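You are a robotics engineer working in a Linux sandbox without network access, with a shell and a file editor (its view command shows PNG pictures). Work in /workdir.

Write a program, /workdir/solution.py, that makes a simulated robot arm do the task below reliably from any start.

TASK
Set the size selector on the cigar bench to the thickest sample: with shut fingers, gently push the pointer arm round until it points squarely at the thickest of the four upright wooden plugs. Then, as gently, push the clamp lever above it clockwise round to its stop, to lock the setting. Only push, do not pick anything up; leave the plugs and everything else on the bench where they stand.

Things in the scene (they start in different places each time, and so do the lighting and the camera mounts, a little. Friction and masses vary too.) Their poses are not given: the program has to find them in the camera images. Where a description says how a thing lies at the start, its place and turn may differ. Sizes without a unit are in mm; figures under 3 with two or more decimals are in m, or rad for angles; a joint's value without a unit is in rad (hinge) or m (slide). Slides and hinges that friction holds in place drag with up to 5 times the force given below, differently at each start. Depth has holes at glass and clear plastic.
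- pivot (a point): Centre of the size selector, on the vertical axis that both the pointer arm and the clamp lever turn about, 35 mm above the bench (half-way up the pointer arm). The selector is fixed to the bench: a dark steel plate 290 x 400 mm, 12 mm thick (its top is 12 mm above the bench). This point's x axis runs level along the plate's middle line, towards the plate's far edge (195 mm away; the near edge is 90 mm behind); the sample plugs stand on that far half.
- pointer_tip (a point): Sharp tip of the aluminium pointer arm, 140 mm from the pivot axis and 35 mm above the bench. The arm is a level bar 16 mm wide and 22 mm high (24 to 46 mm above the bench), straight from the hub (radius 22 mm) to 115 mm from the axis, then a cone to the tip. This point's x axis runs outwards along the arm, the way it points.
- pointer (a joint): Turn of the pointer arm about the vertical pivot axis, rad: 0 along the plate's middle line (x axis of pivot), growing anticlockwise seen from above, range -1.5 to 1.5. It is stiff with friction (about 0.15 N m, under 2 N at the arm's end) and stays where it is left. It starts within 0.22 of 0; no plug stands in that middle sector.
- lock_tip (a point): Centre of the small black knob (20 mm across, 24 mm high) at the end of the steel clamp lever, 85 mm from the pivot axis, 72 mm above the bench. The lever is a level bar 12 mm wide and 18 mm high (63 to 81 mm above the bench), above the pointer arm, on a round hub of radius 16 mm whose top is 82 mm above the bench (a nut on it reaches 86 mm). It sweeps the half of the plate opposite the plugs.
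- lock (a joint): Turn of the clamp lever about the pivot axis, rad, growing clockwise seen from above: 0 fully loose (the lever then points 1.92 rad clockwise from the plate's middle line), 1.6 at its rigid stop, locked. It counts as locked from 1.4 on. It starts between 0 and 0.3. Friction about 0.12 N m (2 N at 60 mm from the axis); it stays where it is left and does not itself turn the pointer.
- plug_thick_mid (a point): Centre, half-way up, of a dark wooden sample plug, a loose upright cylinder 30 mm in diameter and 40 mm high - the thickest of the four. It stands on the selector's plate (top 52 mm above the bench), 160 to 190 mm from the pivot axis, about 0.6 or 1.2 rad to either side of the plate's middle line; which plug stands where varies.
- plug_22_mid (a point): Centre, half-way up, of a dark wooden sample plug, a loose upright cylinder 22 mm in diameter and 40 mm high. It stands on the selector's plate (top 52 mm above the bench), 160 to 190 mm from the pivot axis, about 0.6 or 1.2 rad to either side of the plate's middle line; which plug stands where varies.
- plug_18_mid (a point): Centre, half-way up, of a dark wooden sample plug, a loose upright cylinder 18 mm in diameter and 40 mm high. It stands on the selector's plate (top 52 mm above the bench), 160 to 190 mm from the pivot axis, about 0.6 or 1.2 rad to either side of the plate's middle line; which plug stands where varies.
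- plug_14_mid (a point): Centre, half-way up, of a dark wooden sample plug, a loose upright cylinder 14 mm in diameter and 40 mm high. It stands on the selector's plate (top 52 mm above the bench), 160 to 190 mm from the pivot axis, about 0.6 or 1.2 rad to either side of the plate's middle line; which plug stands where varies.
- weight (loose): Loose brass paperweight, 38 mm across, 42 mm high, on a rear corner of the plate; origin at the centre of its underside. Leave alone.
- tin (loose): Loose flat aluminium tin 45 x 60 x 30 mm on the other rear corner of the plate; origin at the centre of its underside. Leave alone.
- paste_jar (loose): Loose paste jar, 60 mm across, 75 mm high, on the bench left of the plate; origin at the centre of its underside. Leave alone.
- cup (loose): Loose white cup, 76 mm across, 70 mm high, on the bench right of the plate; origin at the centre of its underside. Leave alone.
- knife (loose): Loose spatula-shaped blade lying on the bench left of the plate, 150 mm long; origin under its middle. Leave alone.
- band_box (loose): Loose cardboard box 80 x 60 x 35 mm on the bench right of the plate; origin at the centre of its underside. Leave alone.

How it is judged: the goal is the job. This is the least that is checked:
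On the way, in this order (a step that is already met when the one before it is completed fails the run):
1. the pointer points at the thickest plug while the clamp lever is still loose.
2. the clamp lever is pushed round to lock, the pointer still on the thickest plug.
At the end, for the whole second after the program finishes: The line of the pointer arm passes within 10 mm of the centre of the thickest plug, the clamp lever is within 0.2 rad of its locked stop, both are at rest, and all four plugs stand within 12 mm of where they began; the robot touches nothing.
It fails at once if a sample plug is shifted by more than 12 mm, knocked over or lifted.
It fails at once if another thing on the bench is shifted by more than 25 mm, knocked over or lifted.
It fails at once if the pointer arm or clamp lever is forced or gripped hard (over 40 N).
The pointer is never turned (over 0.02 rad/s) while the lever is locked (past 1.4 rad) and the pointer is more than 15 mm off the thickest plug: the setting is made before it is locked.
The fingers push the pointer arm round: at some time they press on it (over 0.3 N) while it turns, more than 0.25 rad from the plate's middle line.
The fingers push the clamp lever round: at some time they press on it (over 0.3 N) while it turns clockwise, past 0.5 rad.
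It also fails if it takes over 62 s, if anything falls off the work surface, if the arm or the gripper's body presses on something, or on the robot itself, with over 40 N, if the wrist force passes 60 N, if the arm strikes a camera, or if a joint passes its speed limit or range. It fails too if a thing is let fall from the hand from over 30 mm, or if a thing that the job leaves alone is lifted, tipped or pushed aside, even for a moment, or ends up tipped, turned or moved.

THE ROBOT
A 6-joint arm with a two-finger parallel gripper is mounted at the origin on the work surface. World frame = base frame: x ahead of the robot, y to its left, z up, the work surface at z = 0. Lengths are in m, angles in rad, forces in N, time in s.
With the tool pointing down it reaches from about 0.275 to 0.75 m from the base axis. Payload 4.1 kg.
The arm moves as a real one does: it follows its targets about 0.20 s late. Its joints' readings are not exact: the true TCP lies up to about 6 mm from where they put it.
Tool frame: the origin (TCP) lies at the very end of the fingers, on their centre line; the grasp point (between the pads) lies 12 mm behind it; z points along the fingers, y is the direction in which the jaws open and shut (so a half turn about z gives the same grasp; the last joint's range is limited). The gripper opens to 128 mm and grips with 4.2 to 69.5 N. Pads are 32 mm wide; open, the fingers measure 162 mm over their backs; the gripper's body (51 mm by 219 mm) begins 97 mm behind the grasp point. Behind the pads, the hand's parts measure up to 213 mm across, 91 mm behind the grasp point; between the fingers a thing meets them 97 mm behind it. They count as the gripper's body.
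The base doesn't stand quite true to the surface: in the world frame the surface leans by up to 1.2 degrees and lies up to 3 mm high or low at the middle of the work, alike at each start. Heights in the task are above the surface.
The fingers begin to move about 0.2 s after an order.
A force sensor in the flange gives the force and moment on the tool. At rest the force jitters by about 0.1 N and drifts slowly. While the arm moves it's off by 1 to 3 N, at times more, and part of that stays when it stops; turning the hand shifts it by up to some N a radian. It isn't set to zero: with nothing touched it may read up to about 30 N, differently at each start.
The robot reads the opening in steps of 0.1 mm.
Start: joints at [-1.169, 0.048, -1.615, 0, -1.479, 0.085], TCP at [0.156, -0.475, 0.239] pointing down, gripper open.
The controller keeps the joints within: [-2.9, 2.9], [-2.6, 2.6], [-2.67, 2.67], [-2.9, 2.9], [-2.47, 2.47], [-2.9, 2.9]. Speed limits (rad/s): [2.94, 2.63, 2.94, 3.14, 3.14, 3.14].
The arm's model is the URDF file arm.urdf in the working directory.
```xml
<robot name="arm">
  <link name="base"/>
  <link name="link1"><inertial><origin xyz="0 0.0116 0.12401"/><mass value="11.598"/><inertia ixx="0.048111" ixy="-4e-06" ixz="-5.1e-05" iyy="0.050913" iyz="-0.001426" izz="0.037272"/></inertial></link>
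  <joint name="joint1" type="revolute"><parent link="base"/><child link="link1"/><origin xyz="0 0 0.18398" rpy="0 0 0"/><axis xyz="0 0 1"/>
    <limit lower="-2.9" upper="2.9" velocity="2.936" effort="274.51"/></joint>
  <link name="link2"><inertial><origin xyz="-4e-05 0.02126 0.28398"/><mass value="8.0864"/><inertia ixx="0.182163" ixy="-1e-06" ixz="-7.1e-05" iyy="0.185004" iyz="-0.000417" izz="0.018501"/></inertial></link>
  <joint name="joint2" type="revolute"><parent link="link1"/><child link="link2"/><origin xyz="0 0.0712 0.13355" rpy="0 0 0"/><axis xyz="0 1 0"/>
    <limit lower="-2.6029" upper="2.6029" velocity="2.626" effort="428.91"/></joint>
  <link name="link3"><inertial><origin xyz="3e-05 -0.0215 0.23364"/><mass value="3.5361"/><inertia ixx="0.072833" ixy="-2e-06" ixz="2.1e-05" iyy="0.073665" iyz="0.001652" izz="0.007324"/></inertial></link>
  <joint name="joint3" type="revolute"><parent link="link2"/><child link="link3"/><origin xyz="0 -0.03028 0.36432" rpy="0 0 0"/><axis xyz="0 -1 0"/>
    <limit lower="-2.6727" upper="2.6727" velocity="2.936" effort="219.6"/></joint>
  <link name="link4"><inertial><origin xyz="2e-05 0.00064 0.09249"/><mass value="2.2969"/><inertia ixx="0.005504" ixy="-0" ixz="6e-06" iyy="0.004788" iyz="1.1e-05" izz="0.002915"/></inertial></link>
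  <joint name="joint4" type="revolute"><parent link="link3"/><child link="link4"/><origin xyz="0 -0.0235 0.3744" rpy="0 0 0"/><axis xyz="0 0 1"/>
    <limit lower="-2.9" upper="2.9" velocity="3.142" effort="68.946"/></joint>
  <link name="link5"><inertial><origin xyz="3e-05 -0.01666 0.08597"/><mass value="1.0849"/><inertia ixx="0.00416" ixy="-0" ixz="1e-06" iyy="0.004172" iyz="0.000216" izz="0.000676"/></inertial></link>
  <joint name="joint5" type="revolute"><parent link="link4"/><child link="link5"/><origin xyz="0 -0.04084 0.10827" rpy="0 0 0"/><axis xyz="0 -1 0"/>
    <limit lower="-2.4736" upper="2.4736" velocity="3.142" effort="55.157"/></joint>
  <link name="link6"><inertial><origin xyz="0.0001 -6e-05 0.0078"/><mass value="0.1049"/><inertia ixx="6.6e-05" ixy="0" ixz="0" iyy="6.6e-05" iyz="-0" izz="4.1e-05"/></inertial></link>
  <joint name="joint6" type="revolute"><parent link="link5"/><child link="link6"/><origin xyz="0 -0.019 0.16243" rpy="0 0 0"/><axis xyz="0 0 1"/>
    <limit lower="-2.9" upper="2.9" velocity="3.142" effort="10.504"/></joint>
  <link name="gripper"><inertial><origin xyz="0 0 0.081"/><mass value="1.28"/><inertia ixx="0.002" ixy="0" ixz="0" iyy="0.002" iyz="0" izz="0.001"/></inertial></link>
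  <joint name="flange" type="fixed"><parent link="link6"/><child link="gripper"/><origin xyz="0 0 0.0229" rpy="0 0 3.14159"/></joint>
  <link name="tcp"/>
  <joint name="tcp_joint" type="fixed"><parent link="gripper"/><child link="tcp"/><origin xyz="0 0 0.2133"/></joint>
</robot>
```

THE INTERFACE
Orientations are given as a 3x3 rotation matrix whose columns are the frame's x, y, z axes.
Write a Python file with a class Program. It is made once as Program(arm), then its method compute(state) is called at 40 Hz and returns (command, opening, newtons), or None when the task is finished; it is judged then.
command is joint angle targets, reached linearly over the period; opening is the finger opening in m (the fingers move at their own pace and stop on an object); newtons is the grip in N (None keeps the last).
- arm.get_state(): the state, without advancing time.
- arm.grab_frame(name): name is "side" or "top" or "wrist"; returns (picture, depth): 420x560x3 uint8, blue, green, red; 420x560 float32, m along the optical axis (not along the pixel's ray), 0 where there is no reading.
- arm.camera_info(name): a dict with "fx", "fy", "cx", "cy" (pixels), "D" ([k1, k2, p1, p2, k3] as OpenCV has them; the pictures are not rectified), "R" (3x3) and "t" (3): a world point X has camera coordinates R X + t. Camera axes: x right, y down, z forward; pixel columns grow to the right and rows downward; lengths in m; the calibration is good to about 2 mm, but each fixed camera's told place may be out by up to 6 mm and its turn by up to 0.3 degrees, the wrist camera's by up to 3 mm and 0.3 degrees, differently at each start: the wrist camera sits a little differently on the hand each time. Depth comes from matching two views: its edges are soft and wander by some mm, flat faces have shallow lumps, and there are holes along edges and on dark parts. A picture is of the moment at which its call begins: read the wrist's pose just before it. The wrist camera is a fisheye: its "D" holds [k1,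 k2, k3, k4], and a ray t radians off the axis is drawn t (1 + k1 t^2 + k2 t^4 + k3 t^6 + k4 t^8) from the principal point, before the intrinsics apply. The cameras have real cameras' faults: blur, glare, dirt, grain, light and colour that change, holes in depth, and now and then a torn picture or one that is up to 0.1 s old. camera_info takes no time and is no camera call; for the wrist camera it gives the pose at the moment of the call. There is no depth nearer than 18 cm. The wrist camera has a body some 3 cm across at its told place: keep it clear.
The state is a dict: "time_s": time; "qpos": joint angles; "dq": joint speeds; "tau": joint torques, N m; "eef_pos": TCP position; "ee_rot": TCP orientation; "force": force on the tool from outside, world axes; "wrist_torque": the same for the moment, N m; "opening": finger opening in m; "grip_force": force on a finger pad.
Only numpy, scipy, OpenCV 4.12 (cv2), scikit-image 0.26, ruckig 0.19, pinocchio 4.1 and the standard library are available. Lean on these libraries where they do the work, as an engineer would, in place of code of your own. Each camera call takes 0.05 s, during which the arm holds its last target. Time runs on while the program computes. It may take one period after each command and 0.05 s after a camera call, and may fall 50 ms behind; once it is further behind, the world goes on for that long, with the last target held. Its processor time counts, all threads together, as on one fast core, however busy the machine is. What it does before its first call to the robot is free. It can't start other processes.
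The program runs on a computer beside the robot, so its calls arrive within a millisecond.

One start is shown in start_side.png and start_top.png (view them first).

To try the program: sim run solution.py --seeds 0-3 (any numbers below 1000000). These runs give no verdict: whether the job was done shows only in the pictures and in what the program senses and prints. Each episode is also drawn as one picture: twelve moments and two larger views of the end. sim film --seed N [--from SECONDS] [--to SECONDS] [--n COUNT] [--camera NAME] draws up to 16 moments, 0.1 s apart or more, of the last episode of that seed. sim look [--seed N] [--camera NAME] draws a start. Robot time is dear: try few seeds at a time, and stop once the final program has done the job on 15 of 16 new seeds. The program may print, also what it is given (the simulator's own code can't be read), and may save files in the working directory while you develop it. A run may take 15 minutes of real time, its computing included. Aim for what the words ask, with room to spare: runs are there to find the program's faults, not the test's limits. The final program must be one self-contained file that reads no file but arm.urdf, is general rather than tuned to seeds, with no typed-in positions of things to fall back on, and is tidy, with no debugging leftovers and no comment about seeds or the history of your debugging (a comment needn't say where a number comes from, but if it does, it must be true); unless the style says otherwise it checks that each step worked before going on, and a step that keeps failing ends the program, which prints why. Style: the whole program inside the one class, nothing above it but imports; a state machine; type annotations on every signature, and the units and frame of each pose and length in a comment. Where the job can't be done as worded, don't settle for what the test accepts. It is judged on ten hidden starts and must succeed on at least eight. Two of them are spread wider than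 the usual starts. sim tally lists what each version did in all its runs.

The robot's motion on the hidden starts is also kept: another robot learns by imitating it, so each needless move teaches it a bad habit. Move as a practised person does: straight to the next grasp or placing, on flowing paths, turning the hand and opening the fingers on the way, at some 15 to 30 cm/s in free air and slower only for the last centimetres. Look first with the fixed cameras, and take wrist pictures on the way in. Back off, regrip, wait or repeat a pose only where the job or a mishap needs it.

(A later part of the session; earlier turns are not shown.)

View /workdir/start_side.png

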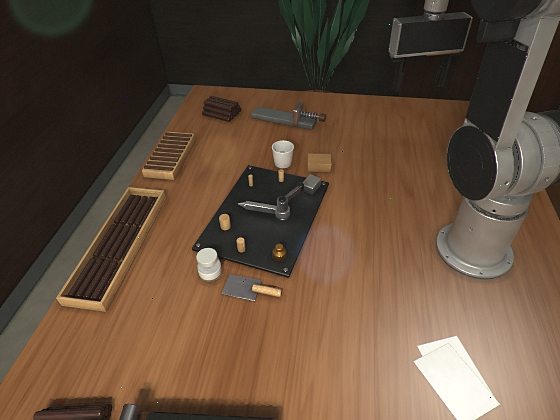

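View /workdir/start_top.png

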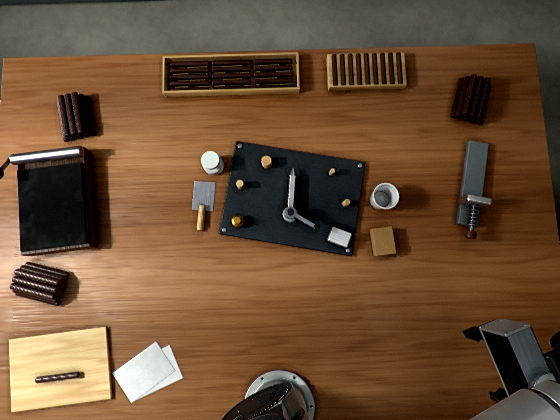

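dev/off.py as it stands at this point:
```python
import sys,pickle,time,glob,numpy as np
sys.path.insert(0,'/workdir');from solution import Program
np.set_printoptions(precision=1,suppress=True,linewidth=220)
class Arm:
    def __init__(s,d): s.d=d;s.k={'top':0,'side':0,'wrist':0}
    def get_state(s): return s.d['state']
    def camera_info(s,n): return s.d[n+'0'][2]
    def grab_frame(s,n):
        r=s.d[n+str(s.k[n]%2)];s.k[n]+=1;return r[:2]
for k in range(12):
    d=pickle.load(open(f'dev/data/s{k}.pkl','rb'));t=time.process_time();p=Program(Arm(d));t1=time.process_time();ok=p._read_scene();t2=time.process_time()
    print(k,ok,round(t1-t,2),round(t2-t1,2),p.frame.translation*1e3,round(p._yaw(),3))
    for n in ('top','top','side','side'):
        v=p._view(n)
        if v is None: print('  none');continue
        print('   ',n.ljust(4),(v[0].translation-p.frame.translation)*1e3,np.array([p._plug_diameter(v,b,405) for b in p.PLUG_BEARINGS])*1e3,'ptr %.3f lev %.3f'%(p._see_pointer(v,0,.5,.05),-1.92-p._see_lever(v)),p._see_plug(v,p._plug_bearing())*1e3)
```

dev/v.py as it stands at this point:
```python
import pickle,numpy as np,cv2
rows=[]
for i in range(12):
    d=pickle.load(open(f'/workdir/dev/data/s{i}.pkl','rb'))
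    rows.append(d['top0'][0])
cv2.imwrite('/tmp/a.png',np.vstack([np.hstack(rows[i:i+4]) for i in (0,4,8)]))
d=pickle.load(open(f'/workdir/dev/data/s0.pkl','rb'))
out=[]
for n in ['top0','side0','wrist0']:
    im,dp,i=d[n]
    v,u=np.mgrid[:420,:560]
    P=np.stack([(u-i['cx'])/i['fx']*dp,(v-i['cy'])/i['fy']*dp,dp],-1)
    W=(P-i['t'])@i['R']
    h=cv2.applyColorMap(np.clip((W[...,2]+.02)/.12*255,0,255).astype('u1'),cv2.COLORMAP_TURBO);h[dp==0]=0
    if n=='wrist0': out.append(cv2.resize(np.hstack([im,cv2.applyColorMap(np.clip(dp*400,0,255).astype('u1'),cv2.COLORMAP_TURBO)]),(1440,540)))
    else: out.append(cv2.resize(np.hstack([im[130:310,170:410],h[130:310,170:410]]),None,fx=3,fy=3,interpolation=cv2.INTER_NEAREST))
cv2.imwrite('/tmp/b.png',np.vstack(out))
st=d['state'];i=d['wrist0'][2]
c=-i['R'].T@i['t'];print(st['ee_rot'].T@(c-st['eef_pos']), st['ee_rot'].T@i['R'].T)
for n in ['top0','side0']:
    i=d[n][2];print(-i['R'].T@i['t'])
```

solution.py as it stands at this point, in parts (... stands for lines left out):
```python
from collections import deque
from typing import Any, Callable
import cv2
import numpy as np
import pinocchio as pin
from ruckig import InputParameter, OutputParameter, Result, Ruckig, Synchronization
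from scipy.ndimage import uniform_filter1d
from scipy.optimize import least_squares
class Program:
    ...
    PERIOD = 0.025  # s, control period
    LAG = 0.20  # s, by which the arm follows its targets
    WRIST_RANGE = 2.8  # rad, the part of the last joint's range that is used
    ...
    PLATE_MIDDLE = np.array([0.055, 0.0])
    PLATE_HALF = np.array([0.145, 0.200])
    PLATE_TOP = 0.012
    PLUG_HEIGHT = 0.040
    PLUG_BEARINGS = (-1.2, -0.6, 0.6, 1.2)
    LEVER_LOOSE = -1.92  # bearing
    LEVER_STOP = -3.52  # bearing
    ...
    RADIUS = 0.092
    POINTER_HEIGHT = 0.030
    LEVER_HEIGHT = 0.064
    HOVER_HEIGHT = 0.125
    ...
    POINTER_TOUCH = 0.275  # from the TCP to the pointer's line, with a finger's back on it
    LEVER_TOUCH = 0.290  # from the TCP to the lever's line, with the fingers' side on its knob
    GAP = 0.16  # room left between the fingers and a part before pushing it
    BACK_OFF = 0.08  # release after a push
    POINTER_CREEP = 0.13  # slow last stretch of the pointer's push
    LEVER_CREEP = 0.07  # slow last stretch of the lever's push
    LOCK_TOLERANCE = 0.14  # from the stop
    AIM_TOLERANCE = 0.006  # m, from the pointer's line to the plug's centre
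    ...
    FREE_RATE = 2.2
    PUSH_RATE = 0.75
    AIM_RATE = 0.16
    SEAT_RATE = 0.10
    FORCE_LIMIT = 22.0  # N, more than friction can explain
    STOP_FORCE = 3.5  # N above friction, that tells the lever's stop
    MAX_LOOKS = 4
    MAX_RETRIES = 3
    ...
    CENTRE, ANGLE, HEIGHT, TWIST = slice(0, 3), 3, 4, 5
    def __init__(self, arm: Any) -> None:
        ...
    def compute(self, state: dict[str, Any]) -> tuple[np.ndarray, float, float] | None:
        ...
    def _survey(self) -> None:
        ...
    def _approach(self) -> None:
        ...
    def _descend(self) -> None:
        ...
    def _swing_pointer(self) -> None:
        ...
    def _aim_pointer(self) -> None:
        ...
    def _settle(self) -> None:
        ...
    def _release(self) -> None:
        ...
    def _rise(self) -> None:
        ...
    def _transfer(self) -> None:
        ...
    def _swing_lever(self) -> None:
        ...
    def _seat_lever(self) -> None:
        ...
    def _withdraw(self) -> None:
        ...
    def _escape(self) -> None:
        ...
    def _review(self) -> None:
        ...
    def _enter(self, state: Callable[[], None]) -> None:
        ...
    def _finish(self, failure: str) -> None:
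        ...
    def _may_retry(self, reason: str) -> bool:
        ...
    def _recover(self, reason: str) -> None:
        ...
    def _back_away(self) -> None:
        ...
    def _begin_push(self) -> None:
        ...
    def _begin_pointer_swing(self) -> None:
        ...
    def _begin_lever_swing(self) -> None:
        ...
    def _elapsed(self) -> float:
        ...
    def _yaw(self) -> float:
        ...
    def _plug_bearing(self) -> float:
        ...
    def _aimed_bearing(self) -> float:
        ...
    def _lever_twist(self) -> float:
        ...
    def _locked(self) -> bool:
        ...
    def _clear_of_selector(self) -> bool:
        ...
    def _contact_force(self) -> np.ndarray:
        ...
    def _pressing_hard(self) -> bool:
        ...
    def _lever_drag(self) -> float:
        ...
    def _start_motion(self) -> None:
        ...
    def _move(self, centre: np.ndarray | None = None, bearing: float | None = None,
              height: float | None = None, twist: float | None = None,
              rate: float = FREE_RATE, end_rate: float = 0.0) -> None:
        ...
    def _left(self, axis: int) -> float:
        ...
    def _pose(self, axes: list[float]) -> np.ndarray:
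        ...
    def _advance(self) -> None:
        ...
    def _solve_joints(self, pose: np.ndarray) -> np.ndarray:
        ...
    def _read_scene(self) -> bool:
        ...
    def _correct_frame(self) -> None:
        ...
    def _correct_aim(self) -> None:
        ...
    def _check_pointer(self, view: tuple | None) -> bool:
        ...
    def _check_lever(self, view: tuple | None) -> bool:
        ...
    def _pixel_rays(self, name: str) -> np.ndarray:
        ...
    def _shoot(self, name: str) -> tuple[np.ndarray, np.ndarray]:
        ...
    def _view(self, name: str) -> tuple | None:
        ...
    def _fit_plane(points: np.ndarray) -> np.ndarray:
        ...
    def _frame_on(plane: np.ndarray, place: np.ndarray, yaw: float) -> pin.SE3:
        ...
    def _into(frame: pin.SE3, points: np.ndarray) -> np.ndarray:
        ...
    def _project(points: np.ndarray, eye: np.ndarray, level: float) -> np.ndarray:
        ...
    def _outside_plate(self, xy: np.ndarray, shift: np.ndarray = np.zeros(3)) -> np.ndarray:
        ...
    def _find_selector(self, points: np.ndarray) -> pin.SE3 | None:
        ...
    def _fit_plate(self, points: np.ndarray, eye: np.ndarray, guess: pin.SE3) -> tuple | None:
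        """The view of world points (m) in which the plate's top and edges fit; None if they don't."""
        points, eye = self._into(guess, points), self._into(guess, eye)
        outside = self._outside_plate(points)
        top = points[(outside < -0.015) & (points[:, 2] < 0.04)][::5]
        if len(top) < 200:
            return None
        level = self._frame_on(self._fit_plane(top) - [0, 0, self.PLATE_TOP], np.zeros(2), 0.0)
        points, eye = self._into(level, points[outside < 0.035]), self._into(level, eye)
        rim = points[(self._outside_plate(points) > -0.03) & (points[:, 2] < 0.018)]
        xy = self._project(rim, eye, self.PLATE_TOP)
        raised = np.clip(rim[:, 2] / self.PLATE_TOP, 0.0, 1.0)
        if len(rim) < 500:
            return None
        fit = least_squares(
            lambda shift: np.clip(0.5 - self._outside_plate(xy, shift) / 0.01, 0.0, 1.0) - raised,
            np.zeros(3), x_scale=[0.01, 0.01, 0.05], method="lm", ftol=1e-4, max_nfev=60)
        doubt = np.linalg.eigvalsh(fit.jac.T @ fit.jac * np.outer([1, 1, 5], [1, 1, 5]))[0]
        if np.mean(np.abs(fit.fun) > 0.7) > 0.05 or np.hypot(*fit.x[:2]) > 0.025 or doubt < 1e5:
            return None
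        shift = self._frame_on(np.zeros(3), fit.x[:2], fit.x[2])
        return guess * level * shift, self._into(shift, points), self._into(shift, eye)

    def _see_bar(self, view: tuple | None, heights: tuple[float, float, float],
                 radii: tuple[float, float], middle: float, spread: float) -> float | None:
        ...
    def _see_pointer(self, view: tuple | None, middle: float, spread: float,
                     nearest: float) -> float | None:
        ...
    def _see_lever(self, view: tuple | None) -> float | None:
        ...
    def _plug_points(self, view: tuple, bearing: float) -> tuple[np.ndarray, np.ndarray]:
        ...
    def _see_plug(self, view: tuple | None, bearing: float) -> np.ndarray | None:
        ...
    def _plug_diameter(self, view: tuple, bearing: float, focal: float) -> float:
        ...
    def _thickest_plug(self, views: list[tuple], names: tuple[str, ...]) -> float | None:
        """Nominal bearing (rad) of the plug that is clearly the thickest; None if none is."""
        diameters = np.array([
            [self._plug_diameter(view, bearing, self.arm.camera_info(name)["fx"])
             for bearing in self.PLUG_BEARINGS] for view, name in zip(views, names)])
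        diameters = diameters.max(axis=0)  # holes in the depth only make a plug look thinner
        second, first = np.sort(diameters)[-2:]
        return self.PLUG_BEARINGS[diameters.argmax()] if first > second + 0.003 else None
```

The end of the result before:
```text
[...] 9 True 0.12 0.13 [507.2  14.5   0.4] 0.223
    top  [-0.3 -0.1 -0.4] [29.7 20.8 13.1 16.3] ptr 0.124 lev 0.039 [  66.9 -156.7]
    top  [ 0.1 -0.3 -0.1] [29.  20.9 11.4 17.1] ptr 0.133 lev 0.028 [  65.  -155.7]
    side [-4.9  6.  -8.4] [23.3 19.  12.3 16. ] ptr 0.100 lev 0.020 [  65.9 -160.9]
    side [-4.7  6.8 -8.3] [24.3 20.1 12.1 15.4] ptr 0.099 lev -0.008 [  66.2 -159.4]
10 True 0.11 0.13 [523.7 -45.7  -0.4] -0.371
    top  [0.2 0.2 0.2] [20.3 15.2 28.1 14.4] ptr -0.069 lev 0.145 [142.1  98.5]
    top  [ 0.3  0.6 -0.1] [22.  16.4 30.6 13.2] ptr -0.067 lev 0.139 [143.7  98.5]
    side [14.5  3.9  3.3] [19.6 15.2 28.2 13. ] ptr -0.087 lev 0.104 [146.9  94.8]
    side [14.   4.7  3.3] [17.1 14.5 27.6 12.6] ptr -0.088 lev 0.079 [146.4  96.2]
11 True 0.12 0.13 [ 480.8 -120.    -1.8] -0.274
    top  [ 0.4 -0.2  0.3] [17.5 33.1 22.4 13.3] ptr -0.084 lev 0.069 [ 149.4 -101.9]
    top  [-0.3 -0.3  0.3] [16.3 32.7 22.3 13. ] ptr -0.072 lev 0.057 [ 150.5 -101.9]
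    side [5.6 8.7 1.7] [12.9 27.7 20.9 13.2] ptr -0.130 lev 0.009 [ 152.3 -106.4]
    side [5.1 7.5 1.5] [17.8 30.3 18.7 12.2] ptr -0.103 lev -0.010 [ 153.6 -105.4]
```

```bash
cd /workdir; python - <<'E'
s=open('solution.py').read()
s=s.replace("""        xy = self._project(rim, eye, self.PLATE_TOP)
""","""        # An edge shows at its top if it faces away from the camera, else half-way up its wall.
        edge, wall = (self._project(rim, eye, z) for z in (self.PLATE_TOP, self.PLATE_TOP / 2))
        xy = np.where((self._outside_plate(edge) < self._outside_plate(wall))[:, None], edge, wall)
""")
s=s.replace("if first > second + 0.003 else None","if first > max(second + 0.002, 0.025) else None")
open('solution.py','w').write(s)
E
OMP_NUM_THREADS=1 python dev/off.py | head -20
cat > dev/tail.py <<'E'


import pickle, time, os
Base = Program
class Spy:
    def __init__(s, arm): s.a=arm; s.fr=[]; s.tag=''
    def get_state(s): return s.a.get_state()
    def camera_info(s,n): return s.a.camera_info(n)
    def grab_frame(s,n):
        st=s.a.get_state();i=s.a.camera_info(n);r=s.a.grab_frame(n);s.fr.append((n,s.tag,r[0],r[1],i,st));return r
class Program(Base):
    def __init__(s, arm):
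        s.log=[]; s.ev=[]; super().__init__(Spy(arm))
    def _enter(s, f):
        s.ev.append(f"{f.__name__}@{s.sensed['time_s']:.2f}"); super()._enter(f)
    def _correct_frame(s):
        o=s.frame.translation.copy();super()._correct_frame();print('frame',((s.frame.translation-o)*1e3).round(1),'h %.3f'%(s.sensed['eef_pos'][2]-o[2]))
    def _correct_aim(s):
        super()._correct_aim();print('aim',np.round(s.findings,3),'sense',s.sense,'left %.3f'%s._left(3))
    def _fit_plate(s,*a):
        v=super()._fit_plate(*a)
        if v is None: print('NOFIT',s.arm.tag)
        return v
    def compute(s, st):
        s.arm.tag=s.state.__name__
        r=super().compute(st)
        s.log.append((st,s.arm.tag,list(s.motion.current_position),s._lever_drag(),s._contact_force(),s.frame.homogeneous.copy()))
        if r is None:
            print(' '.join(s.ev)); name='%d_%d'%(s.log[0][5][0,3]*1e3,s.log[0][5][1,3]*1e3); print(name,'yaw %.2f plug %.2f'%(s._yaw(),s._plug_bearing()))
            pickle.dump((s.log,s.arm.fr,s.plug),open(f'/workdir/dev/data/r_{name}.pkl','wb'))
        return r
E
cat solution.py dev/tail.py > dev/spy.py; sim run dev/spy.py --seeds 0-1
```

```text
0 True 0.12 0.13 [ 485.6 -153.2    5.4] -0.391
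    top  [ 0.4 -0.1  0.4] [19.4 29.8 15.4 16.9] ptr 0.039 lev 0.113 [149.1 -97.9]
    top  [ 0.3 -0.3  0.3] [19.7 29.  14.6 15.9] ptr 0.055 lev 0.107 [149.2 -97.9]
    side [  0.   -2.4 -11.2] [16.3 28.8 13.2 15.8] ptr 0.022 lev 0.087 [ 150.9 -104.3]
    side [  0.6  -1.6 -11.7] [17.6 28.9 12.5 15.8] ptr 0.021 lev 0.075 [ 150.7 -102.8]
1 True 0.11 0.14 [480.5 -62.1   4.3] 0.067
    top  [-0.1  0.3 -0.1] [13.1 29.3 20.8 18.7] ptr 0.071 lev 0.235 [139.  -94.8]
    top  [-0.1  0.2  0.2] [12.2 27.9 21.4 18.7] ptr 0.078 lev 0.245 [139.4 -95.4]
    side [ 2.9  3.9 -3. ] [13.  28.3 18.6 16.9] ptr 0.086 lev 0.226 [140.6 -96.2]
    side [ 3.5  3.9 -3.1] [13.6 28.5 19.4 17.3] ptr 0.078 lev 0.235 [140.5 -96.7]
2 True 0.11 0.13 [544.3  61.1  -3.9] -0.339
    top  [-0.5 -0.2 -0.2] [28.3 12.7 19.4 16.5] ptr -0.131 lev 0.130 [  67.  -164.2]
    top  [-0.7 -0.7 -0.1] [27.  15.3 18.6 17.9] ptr -0.127 lev 0.123 [  67.4 -164.6]
    side [ 1.4 -1.   0.8] [26.1  9.4 18.9 15.3] ptr -0.142 lev 0.118 [  65.5 -166.3]
    side [ 1.8 -1.5  0.6] [28.2 11.2 19.9 17.1] ptr -0.147 lev 0.143 [  64.7 -166.5]
3 True 0.11 0.13 [ 501.1 -112.1    4.2] -0.323
    top  [0.  0.2 0. ] [13.9 31.  20.2 17.5] ptr 0.140 lev 0.134 [ 138.3 -104.8]
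    top  [-0.9  0.8 -0.3] [14.6 28.9 21.  15.9] ptr 0.135 lev 0.117 [ 139.1 -104.7]
    side [ 1.9  2.8 -2.8] [11.3 23.7 18.6 16.7] ptr 0.148 lev 0.180 [ 137.7 -102.4]
    side [ 3.2  3.9 -2.5] [ 8.9 27.4 19.5 17.8] ptr 0.148 lev 0.164 [ 138.3 -106.4]
seed 0: ran (13.02 s, 0.05 s of it while the program computed)
  peaks (forces smoothed over 0.04 s; joint_speed as a share of its limit): {'wrist_N': 19.46, 'joint_speed': 0.29}
  printed:
    frame [ 2.1 -3.5 -2.1] h 0.120
    frame [-0.3 -0.2  0. ] h 0.096
    aim [0.007] sense -1.0 left 0.100
    aim [0.007 0.005] sense -1.0 left 0.078
    The pointer's line passes +2.9 mm from the plug's centre.
    The lever is -0.02 rad from its stop.
    Set to the thickest plug and locked.
    _approach@0.05 _descend@2.25 _swing_pointer@3.08 _aim_pointer@4.20 _settle@5.10 _release@5.20 _rise@5.38 _transfer@5.80 _swing_lever@7.15 _seat_lever@9.38 _withdraw@10.85
    485_-153 yaw -0.39 plug -0.60
seed 1: ran (14.92 s, 0.07 s of it while the program computed)
  peaks (forces smoothed over 0.04 s; joint_speed as a share of its limit): {'wrist_N': 17.72, 'joint_speed': 0.48}
  printed:
    frame [ 6.  -4.8  2.7] h 0.120
    frame [-0.  -0.3  0. ] h 0.092
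    aim [0.036] sense -1.0 left 0.129
    aim [0.036 0.035] sense -1.0 left 0.107
    The pointer's line passes +2.7 mm from the plug's centre.
    The lever is -0.01 rad from its stop.
    Set to the thickest plug and locked.
    _approach@0.07 _descend@3.24 _swing_pointer@4.07 _aim_pointer@6.02 _settle@7.12 _release@7.22 _rise@7.39 _transfer@7.82 _swing_lever@9.17 _seat_lever@11.47 _withdraw@12.74
    463_168 yaw 0.36 plug -1.23
seed 0 drawn, picture: /workdir/pics/film_15_0.png
seed 1 drawn, picture: /workdir/pics/film_15_1.png
2 run
```

View /workdir/pics/film_15_1.png

```bash
cd /workdir; cat > dev/plot.py <<'E'
import sys,pickle,numpy as np,cv2
rows=[];pics=[]
for name in sys.argv[1:]:
    log,fr,plug=pickle.load(open(f'dev/data/r_{name}.pkl','rb'))
    t=np.array([l[0]['time_s'] for l in log]);P=np.array([l[0]['eef_pos'] for l in log]);F=log[-1][5]
    v=np.linalg.norm(np.gradient(P,t,axis=0),axis=1);hd=np.unwrap([np.arctan2(l[0]['ee_rot'][1,0],l[0]['ee_rot'][0,0]) for l in log])
    L=(P-F[:3,3])@F[:3,:3]
    im=np.full((400,1600,3),255,'u1')
    def pl(y,sc,c,o=380): cv2.polylines(im,[np.c_[t*1200/max(16,t[-1]),o-y*sc].astype('i4')],False,c,1,cv2.LINE_AA)
    for k in range(8): cv2.line(im,(0,380-k*50),(1200,380-k*50),(225,225,225))
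    pl(v,1000,(255,0,0));pl(L[:,2],1000,(0,150,0));pl(np.array([np.linalg.norm(l[4]) for l in log]),10,(0,0,255));pl(hd,50,(0,0,0),130);pl(np.array([l[3] for l in log]),10,(255,0,255))
    for k in range(1,len(log)):
        if log[k][1]!=log[k-1][1]: x=int(t[k]*1200/max(16,t[-1]));cv2.line(im,(x,0),(x,400),(200,200,200));cv2.putText(im,log[k][1],(x,12+12*(k%5)),0,.4,(0,0,0))
    m=np.hypot(L[:,0],L[:,1])<.2
    cv2.polylines(im,[np.c_[1400-L[m,1]*1000,200-L[m,0]*1000].astype('i4')],False,(0,0,0),1,cv2.LINE_AA);cv2.circle(im,(1400,200),22,(0,0,255))
    rows.append(im)
    a=[cv2.resize(f[2][80:280,160:400] if f[0]=='wrist' else f[2][90:290,150:390],None,fx=1600/1200,fy=1600/1200,interpolation=cv2.INTER_CUBIC) for f in fr[3:]]
    a=[a[1],a[3]]+a[4:7];a=np.hstack(a+[a[0]*0]*(5-len(a)));rows.append(a[:,:1600])
cv2.imwrite('/tmp/a.png',np.vstack(rows))
E
python dev/plot.py 485_-153 463_168
```

View /tmp/a.png

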